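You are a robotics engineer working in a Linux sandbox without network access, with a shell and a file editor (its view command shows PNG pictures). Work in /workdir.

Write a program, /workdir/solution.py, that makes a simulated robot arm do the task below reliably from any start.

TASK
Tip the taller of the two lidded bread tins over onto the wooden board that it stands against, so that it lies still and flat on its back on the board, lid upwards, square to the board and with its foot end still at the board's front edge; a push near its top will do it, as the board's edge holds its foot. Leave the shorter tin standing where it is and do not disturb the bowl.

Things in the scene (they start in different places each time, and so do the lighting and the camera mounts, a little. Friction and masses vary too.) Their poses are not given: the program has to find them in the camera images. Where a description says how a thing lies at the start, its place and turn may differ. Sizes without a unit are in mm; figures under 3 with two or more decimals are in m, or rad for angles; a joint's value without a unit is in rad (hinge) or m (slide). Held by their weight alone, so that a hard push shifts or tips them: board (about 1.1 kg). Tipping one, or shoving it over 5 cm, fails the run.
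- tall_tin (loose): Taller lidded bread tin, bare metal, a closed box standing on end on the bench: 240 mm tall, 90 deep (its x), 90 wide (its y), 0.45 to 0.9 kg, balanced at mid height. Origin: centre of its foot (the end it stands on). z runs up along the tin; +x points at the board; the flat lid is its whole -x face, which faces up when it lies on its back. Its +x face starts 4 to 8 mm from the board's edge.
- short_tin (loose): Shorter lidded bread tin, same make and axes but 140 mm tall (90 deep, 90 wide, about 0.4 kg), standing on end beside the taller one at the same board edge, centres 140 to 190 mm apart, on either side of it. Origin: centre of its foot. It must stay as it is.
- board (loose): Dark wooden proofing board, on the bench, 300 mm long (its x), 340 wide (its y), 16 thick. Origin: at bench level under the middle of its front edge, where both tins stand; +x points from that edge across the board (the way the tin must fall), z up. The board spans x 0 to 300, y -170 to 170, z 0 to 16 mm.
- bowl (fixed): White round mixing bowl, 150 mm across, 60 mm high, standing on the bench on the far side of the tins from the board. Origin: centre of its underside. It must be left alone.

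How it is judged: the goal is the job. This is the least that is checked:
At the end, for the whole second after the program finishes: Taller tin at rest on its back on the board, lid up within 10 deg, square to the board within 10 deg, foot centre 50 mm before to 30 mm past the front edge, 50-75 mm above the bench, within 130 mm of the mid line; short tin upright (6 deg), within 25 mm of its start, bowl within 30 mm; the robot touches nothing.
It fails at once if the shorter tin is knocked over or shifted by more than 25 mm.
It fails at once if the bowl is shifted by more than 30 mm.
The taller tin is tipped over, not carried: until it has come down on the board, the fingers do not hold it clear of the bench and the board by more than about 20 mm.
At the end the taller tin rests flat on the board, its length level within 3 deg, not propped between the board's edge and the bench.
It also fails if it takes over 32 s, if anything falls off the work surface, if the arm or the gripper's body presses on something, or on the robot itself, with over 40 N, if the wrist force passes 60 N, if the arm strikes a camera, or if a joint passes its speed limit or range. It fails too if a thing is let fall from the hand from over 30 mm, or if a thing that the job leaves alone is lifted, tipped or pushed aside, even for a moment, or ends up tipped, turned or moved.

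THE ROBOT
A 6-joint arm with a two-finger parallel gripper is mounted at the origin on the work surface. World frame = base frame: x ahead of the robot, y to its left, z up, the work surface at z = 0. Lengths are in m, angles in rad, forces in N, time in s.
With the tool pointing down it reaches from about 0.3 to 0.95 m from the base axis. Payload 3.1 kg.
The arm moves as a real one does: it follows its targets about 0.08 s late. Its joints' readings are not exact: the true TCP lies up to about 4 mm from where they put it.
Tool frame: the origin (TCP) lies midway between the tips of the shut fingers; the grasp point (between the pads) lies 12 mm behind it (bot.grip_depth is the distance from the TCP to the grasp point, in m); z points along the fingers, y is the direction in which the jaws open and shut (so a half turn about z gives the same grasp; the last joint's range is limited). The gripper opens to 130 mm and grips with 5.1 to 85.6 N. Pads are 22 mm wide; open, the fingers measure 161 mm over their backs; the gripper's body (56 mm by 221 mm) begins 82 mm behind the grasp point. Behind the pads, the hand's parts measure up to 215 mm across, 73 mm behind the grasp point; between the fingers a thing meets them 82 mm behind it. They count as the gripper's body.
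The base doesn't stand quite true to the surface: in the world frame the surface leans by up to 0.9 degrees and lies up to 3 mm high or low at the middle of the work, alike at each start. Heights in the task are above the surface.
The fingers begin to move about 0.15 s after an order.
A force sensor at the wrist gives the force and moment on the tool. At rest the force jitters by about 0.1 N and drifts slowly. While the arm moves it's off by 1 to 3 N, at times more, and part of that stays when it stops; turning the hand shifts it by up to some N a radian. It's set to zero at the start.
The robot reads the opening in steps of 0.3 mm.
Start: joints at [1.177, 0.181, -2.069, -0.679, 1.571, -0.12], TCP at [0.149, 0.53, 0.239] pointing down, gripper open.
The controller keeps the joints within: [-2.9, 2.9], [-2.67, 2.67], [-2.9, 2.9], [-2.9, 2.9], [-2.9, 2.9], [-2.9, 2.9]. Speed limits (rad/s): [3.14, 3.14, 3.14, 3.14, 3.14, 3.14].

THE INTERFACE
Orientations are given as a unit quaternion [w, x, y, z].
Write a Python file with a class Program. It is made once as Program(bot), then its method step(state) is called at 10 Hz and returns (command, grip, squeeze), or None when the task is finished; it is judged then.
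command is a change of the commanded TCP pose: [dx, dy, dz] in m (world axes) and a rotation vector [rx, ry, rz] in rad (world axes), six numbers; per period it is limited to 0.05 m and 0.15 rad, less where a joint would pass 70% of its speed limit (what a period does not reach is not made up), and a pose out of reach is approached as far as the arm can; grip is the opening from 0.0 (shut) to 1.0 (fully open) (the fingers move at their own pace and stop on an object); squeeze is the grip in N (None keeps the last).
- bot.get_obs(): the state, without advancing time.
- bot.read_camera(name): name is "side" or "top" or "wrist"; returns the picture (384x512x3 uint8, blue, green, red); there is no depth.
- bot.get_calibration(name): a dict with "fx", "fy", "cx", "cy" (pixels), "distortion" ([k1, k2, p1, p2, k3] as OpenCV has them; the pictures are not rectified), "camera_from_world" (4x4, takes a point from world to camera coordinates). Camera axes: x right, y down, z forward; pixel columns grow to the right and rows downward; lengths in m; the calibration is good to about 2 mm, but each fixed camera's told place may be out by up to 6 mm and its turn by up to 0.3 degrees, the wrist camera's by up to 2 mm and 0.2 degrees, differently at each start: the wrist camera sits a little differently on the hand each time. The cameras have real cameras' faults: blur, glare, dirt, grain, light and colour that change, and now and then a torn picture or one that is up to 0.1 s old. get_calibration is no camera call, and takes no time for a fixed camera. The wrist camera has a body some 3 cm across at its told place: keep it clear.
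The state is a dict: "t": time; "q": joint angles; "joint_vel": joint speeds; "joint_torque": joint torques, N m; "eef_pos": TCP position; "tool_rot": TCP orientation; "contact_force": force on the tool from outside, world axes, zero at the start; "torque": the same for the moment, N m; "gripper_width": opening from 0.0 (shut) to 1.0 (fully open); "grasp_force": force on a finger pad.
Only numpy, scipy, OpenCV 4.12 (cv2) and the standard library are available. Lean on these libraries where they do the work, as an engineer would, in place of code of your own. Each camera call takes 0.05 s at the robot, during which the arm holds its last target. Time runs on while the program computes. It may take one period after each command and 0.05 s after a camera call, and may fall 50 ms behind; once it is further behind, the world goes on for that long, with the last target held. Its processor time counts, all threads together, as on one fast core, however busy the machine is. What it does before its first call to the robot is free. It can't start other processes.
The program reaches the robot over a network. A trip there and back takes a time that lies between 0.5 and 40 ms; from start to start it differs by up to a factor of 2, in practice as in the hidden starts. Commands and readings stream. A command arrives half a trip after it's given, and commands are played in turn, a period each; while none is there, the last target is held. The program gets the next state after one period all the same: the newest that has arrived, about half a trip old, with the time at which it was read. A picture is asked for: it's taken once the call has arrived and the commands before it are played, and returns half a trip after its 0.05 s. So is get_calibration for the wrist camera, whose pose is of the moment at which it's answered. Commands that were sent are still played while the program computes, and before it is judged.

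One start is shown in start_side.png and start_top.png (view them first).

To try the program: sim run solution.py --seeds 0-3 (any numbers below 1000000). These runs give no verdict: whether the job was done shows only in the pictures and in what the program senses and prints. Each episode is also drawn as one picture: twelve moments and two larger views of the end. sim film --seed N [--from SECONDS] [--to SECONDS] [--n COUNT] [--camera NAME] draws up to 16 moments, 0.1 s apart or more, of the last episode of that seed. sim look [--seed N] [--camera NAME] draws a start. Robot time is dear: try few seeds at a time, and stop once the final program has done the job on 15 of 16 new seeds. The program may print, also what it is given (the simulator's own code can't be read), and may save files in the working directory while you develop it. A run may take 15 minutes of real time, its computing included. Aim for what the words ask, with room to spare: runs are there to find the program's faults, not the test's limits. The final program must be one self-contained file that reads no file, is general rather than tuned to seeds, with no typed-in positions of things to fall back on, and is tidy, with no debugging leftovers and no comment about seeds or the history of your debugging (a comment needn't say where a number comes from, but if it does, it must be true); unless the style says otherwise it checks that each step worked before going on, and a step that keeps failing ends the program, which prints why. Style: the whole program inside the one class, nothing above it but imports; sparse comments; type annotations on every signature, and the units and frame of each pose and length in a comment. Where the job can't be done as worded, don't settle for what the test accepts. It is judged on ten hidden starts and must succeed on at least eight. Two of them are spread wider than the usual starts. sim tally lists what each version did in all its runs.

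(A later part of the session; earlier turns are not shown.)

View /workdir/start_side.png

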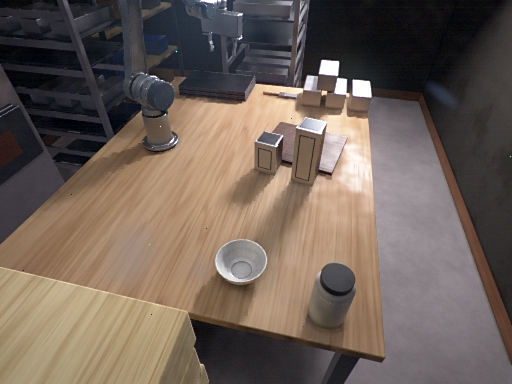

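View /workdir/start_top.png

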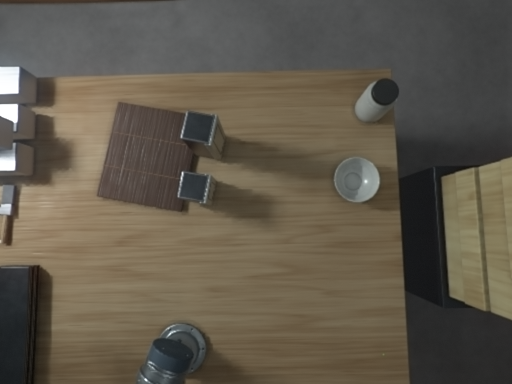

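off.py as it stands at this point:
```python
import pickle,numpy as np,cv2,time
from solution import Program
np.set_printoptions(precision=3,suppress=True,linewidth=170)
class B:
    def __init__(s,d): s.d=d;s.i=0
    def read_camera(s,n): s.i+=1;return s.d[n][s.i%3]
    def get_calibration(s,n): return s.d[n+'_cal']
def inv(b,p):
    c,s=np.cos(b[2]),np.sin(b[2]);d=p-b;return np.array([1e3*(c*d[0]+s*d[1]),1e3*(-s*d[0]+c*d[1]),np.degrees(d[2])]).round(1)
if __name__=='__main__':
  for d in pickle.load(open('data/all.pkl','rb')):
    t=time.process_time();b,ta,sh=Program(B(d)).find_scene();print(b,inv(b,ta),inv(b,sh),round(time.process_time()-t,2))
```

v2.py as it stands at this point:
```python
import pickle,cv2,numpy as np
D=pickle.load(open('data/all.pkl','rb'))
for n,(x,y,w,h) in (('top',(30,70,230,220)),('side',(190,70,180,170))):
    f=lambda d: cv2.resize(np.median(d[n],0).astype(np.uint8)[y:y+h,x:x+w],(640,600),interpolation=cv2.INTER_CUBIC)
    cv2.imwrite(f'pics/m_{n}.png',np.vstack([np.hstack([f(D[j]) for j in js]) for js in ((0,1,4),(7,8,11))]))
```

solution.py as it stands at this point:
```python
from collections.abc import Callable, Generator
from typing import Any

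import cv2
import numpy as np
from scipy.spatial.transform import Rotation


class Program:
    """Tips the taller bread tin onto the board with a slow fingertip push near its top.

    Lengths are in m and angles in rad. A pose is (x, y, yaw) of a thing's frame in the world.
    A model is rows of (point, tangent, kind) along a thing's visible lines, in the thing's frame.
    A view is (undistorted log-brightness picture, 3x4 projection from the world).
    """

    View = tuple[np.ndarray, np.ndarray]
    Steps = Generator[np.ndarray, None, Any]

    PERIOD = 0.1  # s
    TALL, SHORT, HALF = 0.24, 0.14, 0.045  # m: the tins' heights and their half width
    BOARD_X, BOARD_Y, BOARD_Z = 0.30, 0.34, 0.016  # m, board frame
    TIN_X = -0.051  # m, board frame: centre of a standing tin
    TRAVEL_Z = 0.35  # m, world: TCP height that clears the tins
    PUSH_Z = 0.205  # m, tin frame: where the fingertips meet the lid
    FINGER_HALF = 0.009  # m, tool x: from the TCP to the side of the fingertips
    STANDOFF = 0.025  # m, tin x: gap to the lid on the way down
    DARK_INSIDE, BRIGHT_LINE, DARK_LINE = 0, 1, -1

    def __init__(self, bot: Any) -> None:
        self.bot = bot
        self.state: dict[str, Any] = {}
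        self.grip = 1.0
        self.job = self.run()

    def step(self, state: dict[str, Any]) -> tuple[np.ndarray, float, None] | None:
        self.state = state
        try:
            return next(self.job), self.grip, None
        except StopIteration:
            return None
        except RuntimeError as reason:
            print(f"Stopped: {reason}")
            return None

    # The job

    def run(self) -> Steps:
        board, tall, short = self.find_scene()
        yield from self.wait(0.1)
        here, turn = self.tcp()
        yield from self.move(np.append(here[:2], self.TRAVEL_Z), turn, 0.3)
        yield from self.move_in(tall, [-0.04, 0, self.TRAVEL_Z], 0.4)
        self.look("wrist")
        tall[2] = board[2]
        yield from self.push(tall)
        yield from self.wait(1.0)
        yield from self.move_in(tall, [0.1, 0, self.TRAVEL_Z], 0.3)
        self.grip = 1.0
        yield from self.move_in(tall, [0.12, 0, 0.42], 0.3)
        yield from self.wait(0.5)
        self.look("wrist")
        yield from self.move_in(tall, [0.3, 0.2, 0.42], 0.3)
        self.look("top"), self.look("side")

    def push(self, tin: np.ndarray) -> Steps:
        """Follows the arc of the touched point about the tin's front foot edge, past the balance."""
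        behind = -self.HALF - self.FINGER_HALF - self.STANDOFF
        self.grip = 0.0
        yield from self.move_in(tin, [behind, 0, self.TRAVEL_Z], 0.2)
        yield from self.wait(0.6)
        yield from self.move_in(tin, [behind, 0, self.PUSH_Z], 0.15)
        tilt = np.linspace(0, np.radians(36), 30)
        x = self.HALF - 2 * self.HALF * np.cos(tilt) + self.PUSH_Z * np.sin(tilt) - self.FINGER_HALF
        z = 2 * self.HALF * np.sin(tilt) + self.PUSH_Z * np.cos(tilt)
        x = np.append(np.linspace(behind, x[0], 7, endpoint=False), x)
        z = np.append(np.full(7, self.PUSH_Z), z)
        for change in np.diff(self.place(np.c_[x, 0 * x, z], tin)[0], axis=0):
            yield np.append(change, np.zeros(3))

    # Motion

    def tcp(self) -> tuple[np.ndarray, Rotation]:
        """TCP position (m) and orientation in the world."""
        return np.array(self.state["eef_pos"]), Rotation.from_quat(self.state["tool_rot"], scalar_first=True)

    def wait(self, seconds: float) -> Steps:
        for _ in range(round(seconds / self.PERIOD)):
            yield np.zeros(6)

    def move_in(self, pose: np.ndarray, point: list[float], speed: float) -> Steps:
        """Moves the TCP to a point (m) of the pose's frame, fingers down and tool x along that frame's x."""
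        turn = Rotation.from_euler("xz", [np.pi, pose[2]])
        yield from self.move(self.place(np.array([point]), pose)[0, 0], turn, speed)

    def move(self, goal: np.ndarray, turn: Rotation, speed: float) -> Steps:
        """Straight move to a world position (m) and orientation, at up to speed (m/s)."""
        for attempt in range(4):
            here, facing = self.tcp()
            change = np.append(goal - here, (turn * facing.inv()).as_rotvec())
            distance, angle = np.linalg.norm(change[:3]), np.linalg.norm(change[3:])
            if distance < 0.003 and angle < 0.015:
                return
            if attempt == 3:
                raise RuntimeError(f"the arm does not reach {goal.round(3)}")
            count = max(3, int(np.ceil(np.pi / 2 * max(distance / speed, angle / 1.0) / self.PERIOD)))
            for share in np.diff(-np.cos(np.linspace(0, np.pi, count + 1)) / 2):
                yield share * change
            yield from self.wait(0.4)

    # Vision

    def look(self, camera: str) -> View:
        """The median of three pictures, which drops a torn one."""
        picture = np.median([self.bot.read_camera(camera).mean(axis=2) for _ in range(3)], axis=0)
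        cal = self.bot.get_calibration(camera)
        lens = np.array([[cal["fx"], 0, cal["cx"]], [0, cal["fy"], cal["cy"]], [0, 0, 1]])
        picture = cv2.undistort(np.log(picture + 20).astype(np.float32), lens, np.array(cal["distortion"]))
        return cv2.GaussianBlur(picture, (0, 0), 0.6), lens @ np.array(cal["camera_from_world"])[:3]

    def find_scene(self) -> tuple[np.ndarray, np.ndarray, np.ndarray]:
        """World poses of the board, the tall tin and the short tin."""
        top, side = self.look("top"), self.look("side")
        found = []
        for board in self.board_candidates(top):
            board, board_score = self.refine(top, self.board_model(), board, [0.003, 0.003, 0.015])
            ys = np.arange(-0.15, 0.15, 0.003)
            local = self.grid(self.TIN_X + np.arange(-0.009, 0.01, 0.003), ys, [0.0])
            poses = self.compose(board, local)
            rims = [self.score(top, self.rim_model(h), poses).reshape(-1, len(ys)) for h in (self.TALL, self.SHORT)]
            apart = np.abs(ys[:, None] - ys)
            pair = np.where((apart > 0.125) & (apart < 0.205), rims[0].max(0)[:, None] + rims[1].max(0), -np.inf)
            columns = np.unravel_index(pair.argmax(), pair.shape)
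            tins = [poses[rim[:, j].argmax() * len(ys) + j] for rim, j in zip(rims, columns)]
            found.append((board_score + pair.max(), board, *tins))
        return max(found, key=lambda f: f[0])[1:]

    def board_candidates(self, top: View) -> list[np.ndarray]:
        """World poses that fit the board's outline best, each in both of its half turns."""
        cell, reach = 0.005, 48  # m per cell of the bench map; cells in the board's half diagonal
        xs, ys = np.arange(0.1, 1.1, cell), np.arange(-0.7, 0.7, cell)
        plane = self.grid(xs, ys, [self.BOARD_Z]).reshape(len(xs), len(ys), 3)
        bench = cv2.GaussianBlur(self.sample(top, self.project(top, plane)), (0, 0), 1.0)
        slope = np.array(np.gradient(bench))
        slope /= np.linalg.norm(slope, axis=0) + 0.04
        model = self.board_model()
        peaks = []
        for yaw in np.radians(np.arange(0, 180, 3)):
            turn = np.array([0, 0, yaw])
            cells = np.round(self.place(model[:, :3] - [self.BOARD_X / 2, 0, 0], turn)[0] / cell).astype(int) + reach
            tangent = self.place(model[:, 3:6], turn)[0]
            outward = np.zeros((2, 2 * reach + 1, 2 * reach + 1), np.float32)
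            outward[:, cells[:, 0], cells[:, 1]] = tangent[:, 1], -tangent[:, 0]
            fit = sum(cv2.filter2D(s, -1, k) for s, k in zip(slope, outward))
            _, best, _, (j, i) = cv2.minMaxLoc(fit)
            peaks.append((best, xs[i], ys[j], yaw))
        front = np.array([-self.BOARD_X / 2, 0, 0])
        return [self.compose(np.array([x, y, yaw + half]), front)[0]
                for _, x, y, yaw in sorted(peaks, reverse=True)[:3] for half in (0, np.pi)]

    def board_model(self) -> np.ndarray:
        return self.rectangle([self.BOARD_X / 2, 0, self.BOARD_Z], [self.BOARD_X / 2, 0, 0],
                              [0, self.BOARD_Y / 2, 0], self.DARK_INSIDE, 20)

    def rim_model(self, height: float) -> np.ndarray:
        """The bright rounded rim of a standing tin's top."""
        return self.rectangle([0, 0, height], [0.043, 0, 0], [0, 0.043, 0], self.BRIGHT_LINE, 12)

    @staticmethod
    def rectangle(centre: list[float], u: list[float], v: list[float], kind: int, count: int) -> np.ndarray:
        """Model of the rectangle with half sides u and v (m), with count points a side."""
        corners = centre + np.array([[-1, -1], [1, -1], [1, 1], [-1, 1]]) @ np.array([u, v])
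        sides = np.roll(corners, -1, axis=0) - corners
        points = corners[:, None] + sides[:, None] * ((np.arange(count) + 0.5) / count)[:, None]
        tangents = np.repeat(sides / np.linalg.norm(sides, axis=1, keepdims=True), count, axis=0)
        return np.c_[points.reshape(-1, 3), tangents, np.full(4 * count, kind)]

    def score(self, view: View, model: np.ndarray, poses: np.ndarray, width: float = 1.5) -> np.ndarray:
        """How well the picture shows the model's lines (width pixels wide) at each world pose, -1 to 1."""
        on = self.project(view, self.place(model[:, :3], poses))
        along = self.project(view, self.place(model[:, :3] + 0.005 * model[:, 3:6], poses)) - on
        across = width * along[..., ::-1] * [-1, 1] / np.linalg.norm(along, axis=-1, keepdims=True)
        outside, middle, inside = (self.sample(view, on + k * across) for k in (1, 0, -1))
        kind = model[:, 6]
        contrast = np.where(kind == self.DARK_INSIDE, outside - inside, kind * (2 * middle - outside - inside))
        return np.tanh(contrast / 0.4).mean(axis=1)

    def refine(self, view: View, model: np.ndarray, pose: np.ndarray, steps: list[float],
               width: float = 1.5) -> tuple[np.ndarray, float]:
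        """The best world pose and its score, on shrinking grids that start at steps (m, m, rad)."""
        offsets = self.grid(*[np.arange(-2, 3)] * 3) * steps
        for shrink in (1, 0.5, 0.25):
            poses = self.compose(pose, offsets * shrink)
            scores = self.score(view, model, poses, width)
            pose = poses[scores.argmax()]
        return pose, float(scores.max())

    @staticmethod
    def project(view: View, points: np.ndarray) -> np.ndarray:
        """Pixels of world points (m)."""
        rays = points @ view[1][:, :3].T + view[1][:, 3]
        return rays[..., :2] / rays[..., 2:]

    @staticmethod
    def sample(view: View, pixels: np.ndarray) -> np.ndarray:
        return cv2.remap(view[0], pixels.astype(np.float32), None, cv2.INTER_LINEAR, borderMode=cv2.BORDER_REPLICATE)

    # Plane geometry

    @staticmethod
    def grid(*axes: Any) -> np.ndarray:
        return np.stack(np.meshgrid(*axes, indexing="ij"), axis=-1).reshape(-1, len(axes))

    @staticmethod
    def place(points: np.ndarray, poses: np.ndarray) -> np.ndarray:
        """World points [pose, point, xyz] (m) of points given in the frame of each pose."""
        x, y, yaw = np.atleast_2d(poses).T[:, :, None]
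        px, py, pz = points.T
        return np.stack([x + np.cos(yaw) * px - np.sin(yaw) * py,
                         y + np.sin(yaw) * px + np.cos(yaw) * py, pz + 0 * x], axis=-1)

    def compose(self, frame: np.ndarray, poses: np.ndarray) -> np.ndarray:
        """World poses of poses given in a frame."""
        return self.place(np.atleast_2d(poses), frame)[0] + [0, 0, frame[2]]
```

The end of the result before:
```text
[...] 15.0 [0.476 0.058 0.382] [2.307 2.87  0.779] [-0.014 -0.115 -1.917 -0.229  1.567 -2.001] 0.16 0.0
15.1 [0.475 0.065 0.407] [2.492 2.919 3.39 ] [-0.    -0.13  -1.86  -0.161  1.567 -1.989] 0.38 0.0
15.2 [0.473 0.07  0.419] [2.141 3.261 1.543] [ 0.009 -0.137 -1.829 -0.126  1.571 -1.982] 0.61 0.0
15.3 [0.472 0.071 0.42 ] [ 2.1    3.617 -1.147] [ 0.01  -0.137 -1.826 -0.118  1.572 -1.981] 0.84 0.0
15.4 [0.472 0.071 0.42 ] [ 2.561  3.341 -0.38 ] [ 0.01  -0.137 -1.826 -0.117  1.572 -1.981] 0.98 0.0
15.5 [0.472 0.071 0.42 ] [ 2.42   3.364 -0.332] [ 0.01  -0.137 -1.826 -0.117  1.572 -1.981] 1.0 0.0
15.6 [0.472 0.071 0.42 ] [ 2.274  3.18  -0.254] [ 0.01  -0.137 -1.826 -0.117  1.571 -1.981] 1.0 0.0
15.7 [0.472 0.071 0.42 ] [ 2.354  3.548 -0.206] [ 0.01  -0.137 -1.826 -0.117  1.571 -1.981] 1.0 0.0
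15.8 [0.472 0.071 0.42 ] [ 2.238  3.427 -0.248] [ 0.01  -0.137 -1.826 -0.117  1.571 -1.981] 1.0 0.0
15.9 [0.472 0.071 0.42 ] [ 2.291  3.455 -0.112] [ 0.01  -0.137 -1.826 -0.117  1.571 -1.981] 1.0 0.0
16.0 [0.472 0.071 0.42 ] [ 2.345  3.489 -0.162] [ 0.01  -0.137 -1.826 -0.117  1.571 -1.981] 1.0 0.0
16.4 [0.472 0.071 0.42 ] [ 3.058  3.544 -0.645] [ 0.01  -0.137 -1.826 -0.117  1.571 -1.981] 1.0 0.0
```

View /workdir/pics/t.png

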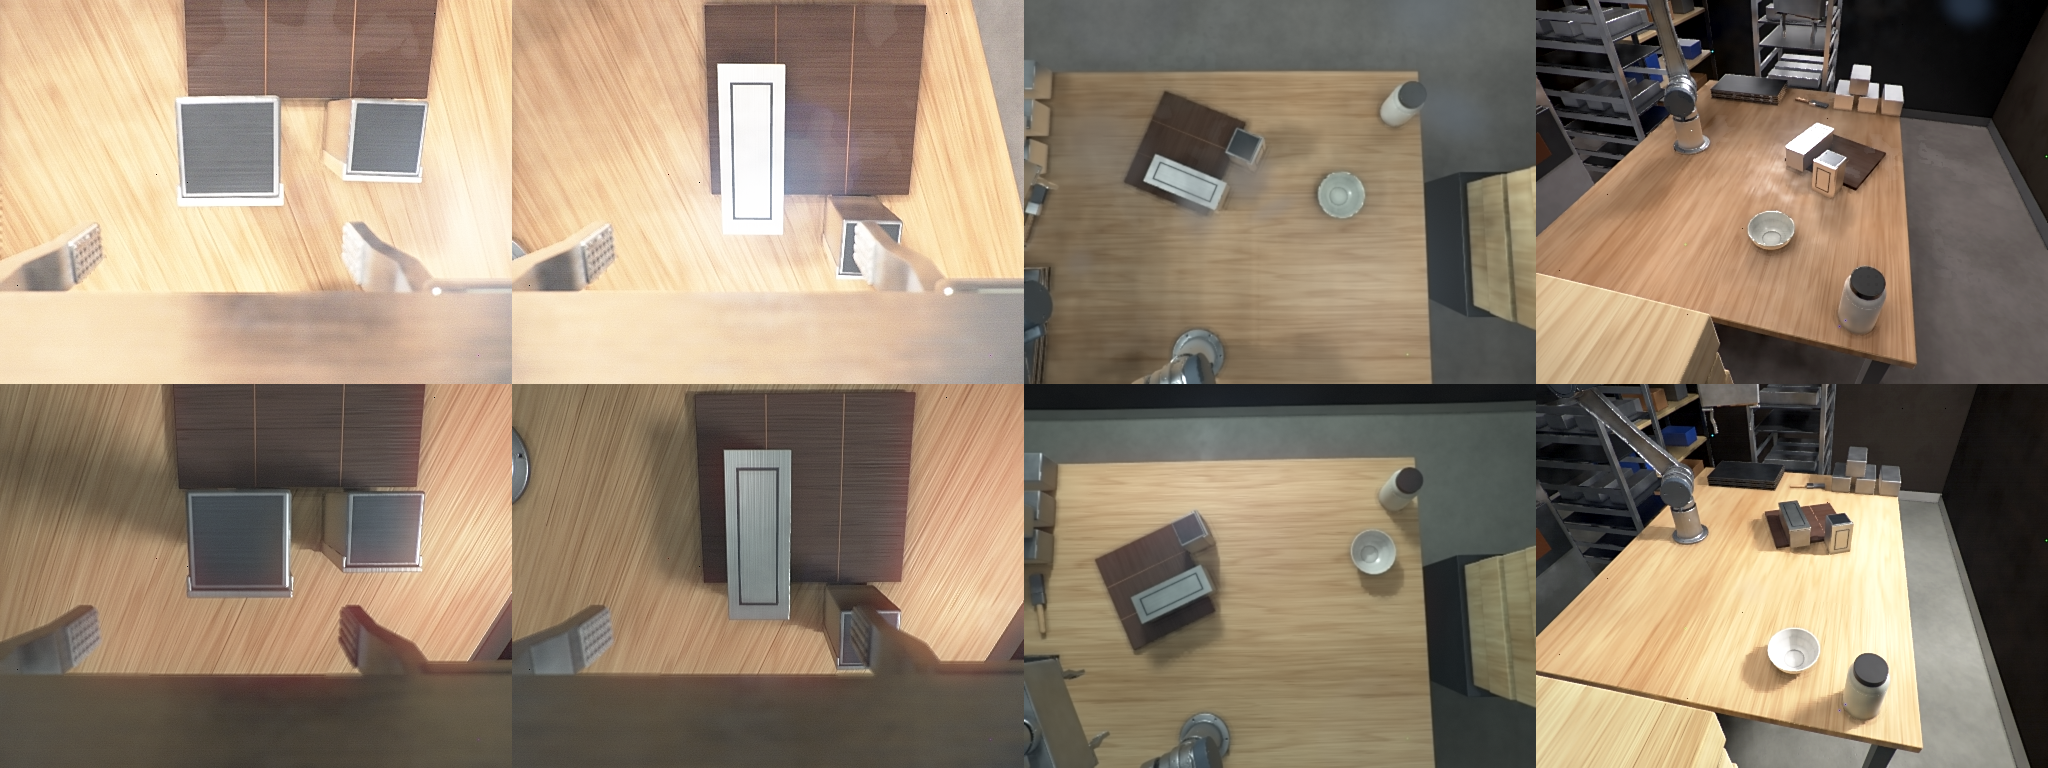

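```bash
cd /workdir; cat > m.py <<'E'
from off import *
import sys
class RB:
    def __init__(s,L): s.v=list(L['views']);s.i=0
    def read_camera(s,n): assert n==s.v[0][0];s.i+=1;return s.v[0][1][s.i%len(s.v[0][1])]
    def get_calibration(s,n): return s.v.pop(0)[2]
out=[]
def rect(P,v,pose,xs,ys,z):
    g=P.grid(xs,ys,[z]);i=P.sample(v,P.project(v,P.place(g,pose)).reshape(len(xs),len(ys),2));return np.clip(np.exp(i)-20,0,255).astype(np.uint8)
for i in sys.argv[1:]:
    P=Program(RB(pickle.load(open(f'data/run_{i}.pkl','rb'))))
    b,t,s=P.find_scene();w=P.look('wrist');w2=P.look('wrist');top=P.look('top')
    t2,sc=P.refine(w,P.rim_model(.24),t,[.004,.004,.02],4);print('wrist',inv(t,t2),sc)
    lid=P.rectangle([.12,0,.106],[.095,0,0],[0,.028,0],-1,16)
    for v in (w2,top):
        b2,sb=P.refine(v,P.board_model(),b,[.004,.004,.015],2)
        c=P.compose(b2,P.grid(np.arange(-.07,.04,.003),np.arange(-.13,.13,.003),[0.]));p=c[P.score(v,lid,c,2).argmax()]
        p,sl=P.refine(v,lid,p,[.002,.002,.02],2);print('board',inv(b,b2),round(sb,2),'lid',inv(b2,p),round(sl,2))
        if v is w2: o=rect(P,v,p,np.arange(.27,-.03,-.0005),np.arange(.06,-.06,-.0005),.106)
    out+=[rect(P,w,t2,np.arange(.06,-.06,-.0002)[:600],np.arange(.06,-.06,-.0002),.24),o[:600]]
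cv2.imwrite('pics/t.png',np.hstack(out))
E
python3 m.py 171192120 171191802; sim film --seed 1 --from 10.9 --to 12.4 --n 16 --camera side
```

View /workdir/pics/t.png

```text
wrist [-4.  10.   0.3] 0.5367881359019623
board [-6.   1.  -0.4] 0.52 lid [-40.5  94.5   0.3] 0.89
board [ 0.  -1.   0.2] 0.64 lid [-38.   95.5  -0.3] 0.77
wrist [-4. -2.  0.] 0.4813193979988713
board [-10.   -7.    0.4] 0.55 lid [-37.   73.   -0.6] 0.92
board [ 1.  -3.   0.6] 0.67 lid [-33.   69.5  -0.3] 0.73
picture: /workdir/pics/part_0_1.png
```

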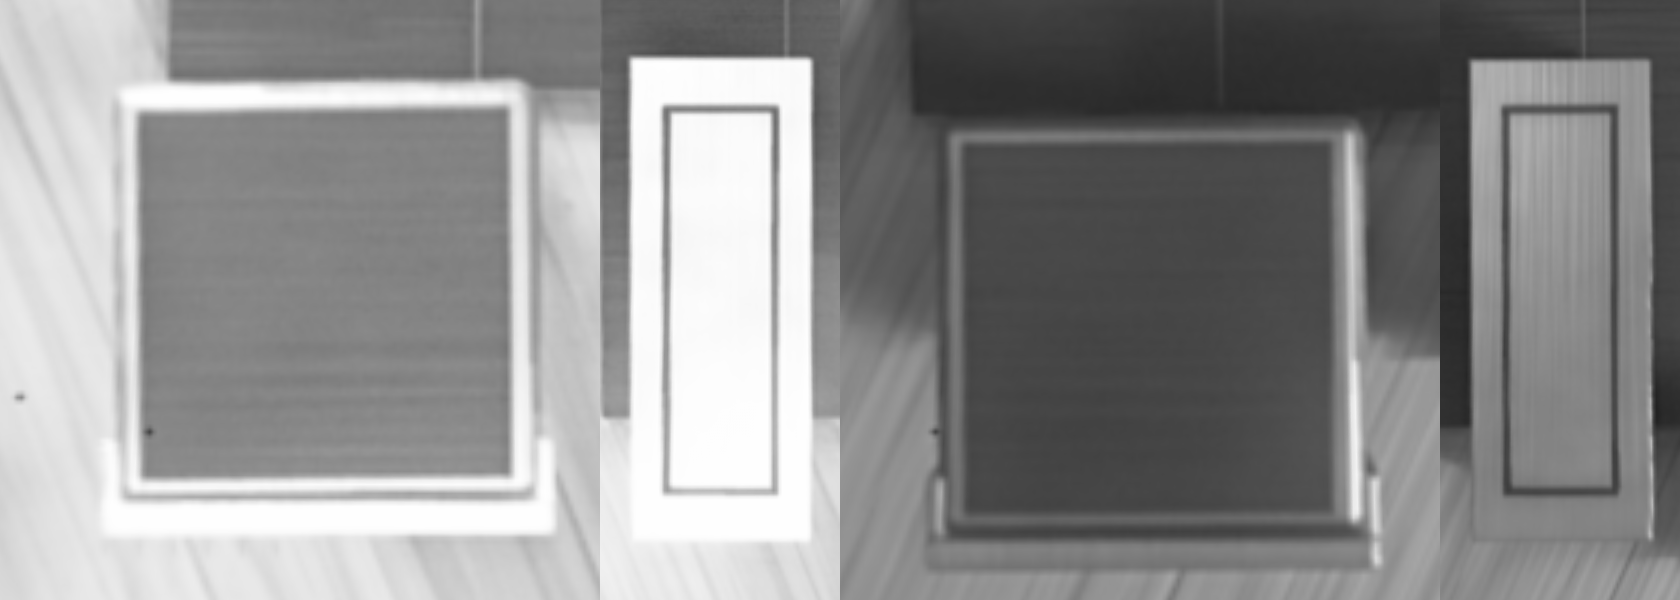

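View /workdir/pics/part_0_1.png

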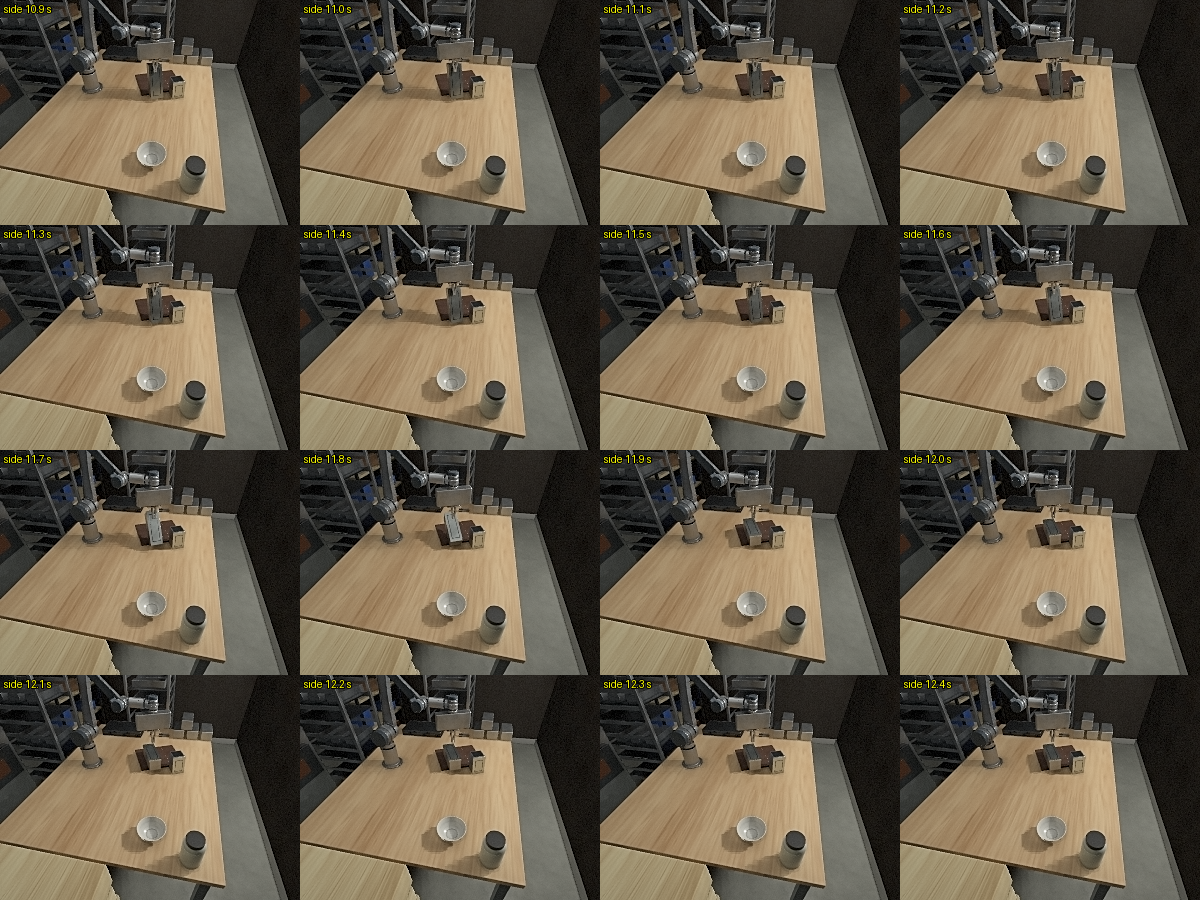

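```bash
cd /workdir; cat > edit.py <<'E'
s=open('solution.py').read()
head='''from collections.abc import Generator
from typing import Any

import cv2
import numpy as np
from scipy.spatial.transform import Rotation


class Program:
    """Tips the taller tin onto the board with a fingertip push, then slides its foot up to the edge.

    Lengths are in m and angles in rad. A pose is (x, y, yaw) of a thing's frame, in the world unless
    said otherwise. A lying tin's frame is on the bench under its foot centre, with x along its length.
    A model is rows of (point, tangent, kind) along a thing's visible lines, in the thing's frame.
    A view is (undistorted log-brightness picture, 3x4 projection from the world).
    """

    View = tuple[np.ndarray, np.ndarray]
    Steps = Generator[np.ndarray, None, Any]

    PERIOD = 0.1  # s
    LAST_TRY = 23.0  # s: no push or nudge begins later
    FORCE_LIMIT = 20.0  # N, change in the wrist force during one motion
    TALL, SHORT, HALF = 0.24, 0.14, 0.045  # m, tin frame: the two heights and the half width
    BOARD_X, BOARD_Y, BOARD_Z = 0.30, 0.34, 0.016  # m, board frame: its size
    TIN_X = -0.051  # m, board frame: centre of a standing tin
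    FOOT_X, FOOT_SLACK = -0.005, 0.015  # m, board frame: where the lying tin's foot belongs
    TRAVEL_Z, INSPECT_Z = 0.35, 0.46  # m, world: TCP heights to clear the tins and to see the whole board
    PUSH_Z = 0.205  # m, world: TCP height on meeting the standing tin's lid
    NUDGE_Z = 0.085  # m, world: TCP height at the lying tin's foot; the hand stays above the short tin
    FINGER_HALF = 0.011  # m, tool x: from the TCP to the side of the pads
    VIEW_AHEAD = 0.04  # m, tool x: from the TCP to the middle of the wrist camera's free view
    STANDOFF = 0.022  # m, tin x: gap between the fingers and the tin on the way down
    DARK_INSIDE, BRIGHT_LINE, DARK_LINE = 0, 1, -1

    def __init__(self, bot: Any) -> None:
        self.bot = bot
        self.state: dict[str, Any] = {}
        self.grip = 1.0
        self.half_turn = False
        self.job = self.run()

    def step(self, state: dict[str, Any]) -> tuple[np.ndarray, float, None] | None:
        self.state = state
        command = next(self.job, None)
        return None if command is None else (command, self.grip, None)

    # The job

    def run(self) -> Steps:
        try:
            board, tall, short = yield from self.survey()
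            # The hand works turned half round where the last joint would come near its limit.
            self.half_turn = abs(self.wrap(tall[2] - np.arctan2(tall[1], tall[0]))) > 2.3
            yield from self.rise()
            board, lying = yield from self.topple(board, tall)
            yield from self.seat(board, lying)
            self.check_short(short)
        except RuntimeError as reason:
            print(f"Stopped: {reason}.")
            yield from self.rise(np.inf)

    def survey(self) -> Steps:
        """Returns the world poses of the board, the tall tin and the short tin."""
        for _ in range(3):
            score, *poses = self.find_scene(self.look("top"), self.look("side"))
            yield from self.wait(0.1)
            if score > 0.25:
                return poses
        raise RuntimeError("the board and its two tins were not found")

    def topple(self, board: np.ndarray, tall: np.ndarray) -> Steps:
        """Pushes the tall tin over; returns the world poses of the board and the lying tin."""
        for attempt in range(2):
            yield from self.hover(tall, 0.0, self.TRAVEL_Z)
            pose, score = self.find_standing(self.look("wrist"), tall)
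            if score > 0.25:
                tall = pose
            elif attempt > 0:
                raise RuntimeError("the tall tin is seen neither standing nor lying on the board")
            yield from self.push(tall)
            found = yield from self.inspect(board, tall)
            if found is not None:
                return found
            if self.state["t"] > self.LAST_TRY - 3.0:
                break
        raise RuntimeError("the tall tin is not seen lying on the board")

    def seat(self, board: np.ndarray, lying: np.ndarray) -> Steps:
        """Nudges the lying tin until it is square and its foot is at the board's edge."""
        while True:
            x, y, yaw = self.relative(board, lying)
            where = f"foot {1000 * x:+.0f} mm from the edge, {np.degrees(yaw):+.1f} deg from square"
            if abs(x - self.FOOT_X) < self.FOOT_SLACK and abs(yaw) < np.radians(5):
                print(f"The tall tin lies on the board: {where}.")
                return
            if x > self.FOOT_X or self.state["t"] > self.LAST_TRY:
                raise RuntimeError(f"the tin lies on the board but could not be set right: {where}")
            print(f"Nudging the tin: {where}.")
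            yield from self.nudge(self.compose(board, np.array([0, y, 0]))[0], x)
            found = yield from self.inspect(board, lying)
            if found is None:
                raise RuntimeError("the tin was lost from sight after the nudge")
            board, lying = found

    def push(self, tin: np.ndarray) -> Steps:
        """Follows the arc of the touched point about the tin's front foot edge, well past the balance."""
        behind = -self.HALF - self.FINGER_HALF - self.STANDOFF
        self.grip = 0.0
        yield from self.move_in(tin, behind, self.TRAVEL_Z, 0.2)
        yield from self.await_fingers()
        yield from self.move_in(tin, behind, self.PUSH_Z, 0.2)
        tilt = np.linspace(0, np.radians(35), 24)
        x = self.HALF - 2 * self.HALF * np.cos(tilt) + self.PUSH_Z * np.sin(tilt) - self.FINGER_HALF
        z = 2 * self.HALF * np.sin(tilt) + self.PUSH_Z * np.cos(tilt)
        x = np.append(np.linspace(behind, x[0], 5, endpoint=False), x)
        z = np.append(np.full(5, self.PUSH_Z), z)
        path = self.place(np.c_[x, 0 * x, z], tin)[0]
        yield from self.follow(np.diff(np.c_[path, 0 * path], axis=0))

    def nudge(self, edge: np.ndarray, foot_x: float) -> Steps:
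        """Slides the tin from foot_x (m) in the edge frame: the board's, shifted sideways to the tin."""
        behind = foot_x - self.FINGER_HALF - self.STANDOFF
        self.grip = 0.3  # two points of contact keep the tin square
        yield from self.move_in(edge, behind, self.PUSH_Z, 0.45)
        yield from self.await_fingers()
        yield from self.move_in(edge, behind, self.NUDGE_Z, 0.2)
        yield from self.move_in(edge, self.FOOT_X - self.FINGER_HALF, self.NUDGE_Z, 0.07)
        yield from self.move_in(edge, self.FOOT_X - self.FINGER_HALF - self.STANDOFF, self.PUSH_Z, 0.3)

    def inspect(self, board: np.ndarray, tin: np.ndarray) -> Steps:
        """Returns the world poses of the board and the lying tin, or None if no camera shows them."""
        y = self.relative(board, tin)[1]
        yield from self.hover(self.compose(board, np.array([0, y, 0]))[0], 0.1, self.INSPECT_Z)
        for camera in ("wrist", "top"):
            view = self.look(camera)
            seen, board_score = self.refine(view, self.board_model(), board, [0.005, 0.005, 0.015], 2.0)
            lying, lid_score = self.find_lying(view, seen, y)
            if board_score > 0.2 and lid_score > 0.35:
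                yield from self.wait(0.1)
                return seen, lying
        return None

    def check_short(self, short: np.ndarray) -> None:
        pose, score = self.refine(self.look("top"), self.rim_model(self.SHORT), short, [0.003, 0.003, 0.02])
        if score < 0.2 or np.linalg.norm(pose[:2] - short[:2]) > 0.01:
            print("The short tin could not be confirmed in its place.")

    # Motion

    def tcp(self) -> tuple[np.ndarray, Rotation]:
        """TCP position (m) and orientation in the world."""
        return np.array(self.state["eef_pos"]), Rotation.from_quat(self.state["tool_rot"], scalar_first=True)

    def wait(self, seconds: float) -> Steps:
        for _ in range(round(seconds / self.PERIOD)):
            yield np.zeros(6)

    def await_fingers(self) -> Steps:
        for _ in range(15):
            if abs(self.state["gripper_width"] - self.grip) < 0.1:
                return
            yield np.zeros(6)
        raise RuntimeError("the fingers do not reach their opening")

    def rise(self, force_limit: float = FORCE_LIMIT) -> Steps:
        lift = max(0.0, self.TRAVEL_Z - self.tcp()[0][2])
        yield from self.follow(np.outer(np.diff(self.ramp(lift / 0.3)), [0, 0, lift, 0, 0, 0]), force_limit)

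    def hover(self, pose: np.ndarray, x: float, z: float) -> Steps:
        """Puts the point x (m) of the pose's frame in the wrist camera's view, from TCP height z (m)."""
        self.grip = 1.0
        yield from self.move_in(pose, x + (self.VIEW_AHEAD if self.half_turn else -self.VIEW_AHEAD), z, 0.45)
        yield from self.await_fingers()

    def move_in(self, pose: np.ndarray, x: float, z: float, speed: float) -> Steps:
        """Moves the TCP to (x, 0, z) (m) of the pose's frame, fingers down and jaws along its y."""
        goal = self.place(np.array([[x, 0, z]]), pose)[0, 0]
        turn = Rotation.from_euler("xz", [np.pi, pose[2] + np.pi * self.half_turn])
        for _ in range(3):
            yield from self.follow(self.sweep(goal, turn, speed))
            here, facing = self.tcp()
            if np.linalg.norm(goal - here) < 0.003 and (turn * facing.inv()).magnitude() < 0.015:
                return
        raise RuntimeError(f"the arm does not reach {goal.round(3)}")

    def sweep(self, goal: np.ndarray, turn: Rotation, speed: float) -> np.ndarray:
        """Commands that swing round the base to a world position (m) and orientation, at about speed (m/s)."""
        here, facing = self.tcp()
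        spin = (turn * facing.inv()).as_rotvec()
        share = self.ramp(max(np.linalg.norm(goal - here) / speed, np.linalg.norm(spin) / 1.2))[:, None]
        start, end = (np.array([np.hypot(p[0], p[1]), np.arctan2(p[1], p[0]), p[2]]) for p in (here, goal))
        radius, bearing, z = (start + share * (end - start)).T
        return np.diff(np.c_[radius * np.cos(bearing), radius * np.sin(bearing), z, share * spin], axis=0)

    def ramp(self, seconds: float) -> np.ndarray:
        """Smooth progress from 0 to 1, one value a period, whose top rate is at most 1 / seconds."""
        count = max(3, int(np.ceil(np.pi / 2 * seconds / self.PERIOD)))
        return (1 - np.cos(np.linspace(0, np.pi, count + 1))) / 2

    def follow(self, commands: np.ndarray, force_limit: float = FORCE_LIMIT) -> Steps:
        """Plays the commands and lets the arm settle, watching the wrist force."""
        rest = np.array(self.state["contact_force"])
        for command in np.vstack([commands, np.zeros((3, 6))]):
            yield command
            if np.linalg.norm(self.state["contact_force"] - rest) > force_limit:
                raise RuntimeError("the hand met an obstacle")

'''
a=s.index('    # Vision'); b=s.index('    def find_scene'); c=s.index('    def board_candidates')
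scene='''    def find_scene(self, top: View, side: View) -> tuple[float, np.ndarray, np.ndarray, np.ndarray]:
        """Score and world poses of the board, the tall tin and the short tin that fit best together."""
        ys = np.arange(-0.15, 0.15, 0.003)
        spots = self.grid(self.TIN_X + np.arange(-0.009, 0.01, 0.003), ys, [0.0])
        shifts = self.grid(np.arange(-0.028, 0.029, 0.004), np.arange(-0.021, 0.022, 0.003), [0.0])
        groove = self.rectangle([-self.HALF, 0, self.TALL / 2], [0, 0.0275, 0], [0, 0, 0.096], self.DARK_LINE, 12)
        found = []
        for board in self.board_candidates(top):
            board, board_score = self.refine(top, self.board_model(), board, [0.003, 0.003, 0.015])
            poses = self.compose(board, spots)
            rims = [self.score(top, self.rim_model(h), poses).reshape(-1, len(ys)) for h in (self.TALL, self.SHORT)]
            for apart in (ys[:, None] - ys, ys - ys[:, None]):
                pair = np.where((apart > 0.12) & (apart < 0.21), rims[0].max(0)[:, None] + rims[1].max(0), -np.inf)
                columns = np.unravel_index(pair.argmax(), pair.shape)
                tall, short = (poses[rim[:, j].argmax() * len(ys) + j] for rim, j in zip(rims, columns))
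                lid_score = self.score(side, groove, self.compose(tall, shifts)).max()
                found.append(((board_score + pair.max() + lid_score) / 4, board, tall, short))
        return max(found, key=lambda scene: scene[0])

    def find_standing(self, wrist: View, guess: np.ndarray) -> tuple[np.ndarray, float]:
        """World pose and score of the tall tin near a guess, from the dark panel inside its rim."""
        panel = self.rectangle([0.003, 0, self.TALL], [0.037, 0, 0], [0, 0.037, 0], self.DARK_INSIDE, 12)
        near = np.arange(-0.024, 0.025, 0.002)
        poses = self.compose(guess, self.grid(near, near, np.radians([-3, 0, 3])))
        pose = poses[self.score(wrist, panel, poses, 2.5).argmax()]
        return self.refine(wrist, panel, pose, [0.001, 0.001, 0.015], 2.0)

    def find_lying(self, view: View, board: np.ndarray, y: float) -> tuple[np.ndarray, float]:
        """World pose and score of the tall tin lying lid up near y (m, board frame)."""
        centre = [0, 0, self.BOARD_Z + 2 * self.HALF]
        groove = self.rectangle(centre, [0.096, 0, 0], [0, 0.0275, 0], self.DARK_LINE, 8)
        # Run clockwise, the outline counts as dark outside.
        outline = self.rectangle(centre, [self.TALL / 2, 0, 0], [0, -self.HALF, 0], self.DARK_INSIDE, 5)
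        lid = np.vstack([groove, outline])
        poses = self.compose(board, self.grid(np.arange(0.0, 0.17, 0.003), y + np.arange(-0.03, 0.031, 0.003),
                                              np.radians(np.arange(-14, 15, 2))))
        pose = poses[self.score(view, lid, poses, 2.0).argmax()]
        pose, score = self.refine(view, lid, pose, [0.001, 0.001, 0.01], 2.0)
        return self.compose(pose, np.array([-self.TALL / 2, 0, 0]))[0], score

'''
tail='''
    def relative(self, frame: np.ndarray, pose: np.ndarray) -> np.ndarray:
        """A world pose as seen from a frame."""
        x, y, yaw = self.place((pose - frame)[None], np.array([0, 0, -frame[2]]))[0, 0]
        return np.array([x, y, self.wrap(yaw)])

    @staticmethod
    def wrap(angle: float) -> float:
        return (angle + np.pi) % (2 * np.pi) - np.pi
'''
open('solution.py','w').write(head+s[a:b]+scene+s[c:]+tail)
E
python3 edit.py; cat > o2.py <<'E'
from off import *
import solution
for d in pickle.load(open('data/all.pkl','rb')):
    t=time.process_time();P=Program(B(d))
    solution.max=lambda *a,**k:(print(np.array(sorted([f[0] for f in a[0]],reverse=True)),end=' ') if k else None,max(*a,**k))[1]
    sc,b,ta,sh=P.find_scene(P.look('top'),P.look('side'));print(inv(b,ta),inv(b,sh),round(time.process_time()-t,2))
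for i in (171192120,171191802):
    L=pickle.load(open(f'data/run_{i}.pkl','rb'))
    def V(k):
        n,im,c,_=L['views'][k];return Program(B({n:im,n+'_cal':c})).look(n)
    sc,b,ta,sh=P.find_scene(V(0),V(1));print()
    p,s=P.find_standing(V(2),ta);print('stand',inv(ta,p),s,'neg',P.find_standing(V(3),ta)[1],P.find_standing(V(2),sh)[1])
    y=P.relative(b,ta)[1]
    for k in (3,4,2,0):
        t=time.process_time();b2,sb=P.refine(V(k),P.board_model(),b,[.005,.005,.015],2);p,s=P.find_lying(V(k),b2,y);print(k,sb,s,inv(b2,p),time.process_time()-t)
E
python3 o2.py
```

```text
[0.519 0.519 0.501 0.331 0.321 0.32  0.18  0.169 0.169 0.168 0.167 0.156] [-54.  90.   0.] [-51. -72.   0.] 0.47
[0.468 0.45  0.448 0.282 0.276 0.274 0.194 0.193 0.189 0.189 0.189 0.183] [-51.  72.   0.] [-51. -90.   0.] 0.48
[0.55  0.542 0.37  0.32  0.25  0.234 0.201 0.201 0.188 0.187 0.186 0.178] [-51.  84.   0.] [-48. -81.   0.] 0.47
[0.545 0.539 0.538 0.365 0.362 0.358 0.21  0.204 0.199 0.198 0.198 0.19 ] [-48.  69.   0.] [-51. -87.   0.] 0.47
[0.478 0.477 0.475 0.246 0.246 0.241 0.193 0.193 0.188 0.162 0.16  0.158] [-48.  81.   0.] [-48. -87.   0.] 0.43
[0.527 0.526 0.526 0.31  0.309 0.307 0.262 0.261 0.259 0.224 0.221 0.219] [-51. -84.   0.] [-51.  93.   0.] 0.43
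[0.586 0.582 0.581 0.361 0.36  0.359 0.242 0.242 0.238 0.217 0.217 0.216] [-48. -75.   0.] [-48.  81.   0.] 0.44
[0.552 0.551 0.547 0.399 0.398 0.397 0.242 0.239 0.239 0.236 0.235 0.235] [-51.  81.   0.] [-51. -75.   0.] 0.43
[0.574 0.573 0.444 0.429 0.427 0.364 0.214 0.214 0.212 0.211 0.182 0.18 ] [-48. -84.   0.] [-51.  87.   0.] 0.43
[0.508 0.499 0.44  0.437 0.428 0.402 0.192 0.192 0.168 0.144 0.144 0.124] [-48. -84.   0.] [-54.  69.   0.] 0.43
[0.482 0.482 0.474 0.334 0.334 0.329 0.189 0.187 0.182 0.169 0.169 0.165] [-51.  96.   0.] [-48. -96.   0.] 0.43
[0.452 0.447 0.438 0.299 0.299 0.294 0.161 0.16  0.16  0.146 0.145 0.145] [-51. -75.   0.] [-45.  90.   0.] 0.43
[0.52  0.519 0.501 0.334 0.321 0.319 0.18  0.177 0.169 0.169 0.168 0.156] 
stand [-5.2  4.7  1.1] 0.87479891190838 neg 0.03714343057052769 0.3214781401673474
3 0.5204520584934101 0.8276549446877023 [-39.7  93.9   0.3] 0.22702513000000035
4 0.6422003119575704 0.8250983942329657 [-37.7  95.6  -0.3] 0.16777173000000012
2 0.4665424173360175 0.21258900353992416 [-26.5  90.1   1.3] 0.17562250000000024
0 0.6268013549192591 0.18862315594093448 [-105.    97.     1.6] 0.16689839000000006
[0.453 0.45  0.447 0.281 0.276 0.276 0.193 0.192 0.189 0.189 0.188 0.183] 
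stand [-14.2  -3.7  -0.4] 0.729307912356339 neg 0.025754548808216576 0.18541634416926053
3 0.5494987455665031 0.8525751402484004 [-37.5  72.3  -0.1] 0.21126368999999912
4 0.6727244896144048 0.7956431023801247 [-33.5  70.2  -0.4] 0.19846835999999968
2 0.35986023894303143 0.15912809609637965 [-7.2 90.6 -1.7] 0.2233408499999996
0 0.5945701252469039 0.12342107212651869 [43.5 93.7 -0.6] 0.22446435000000164
```

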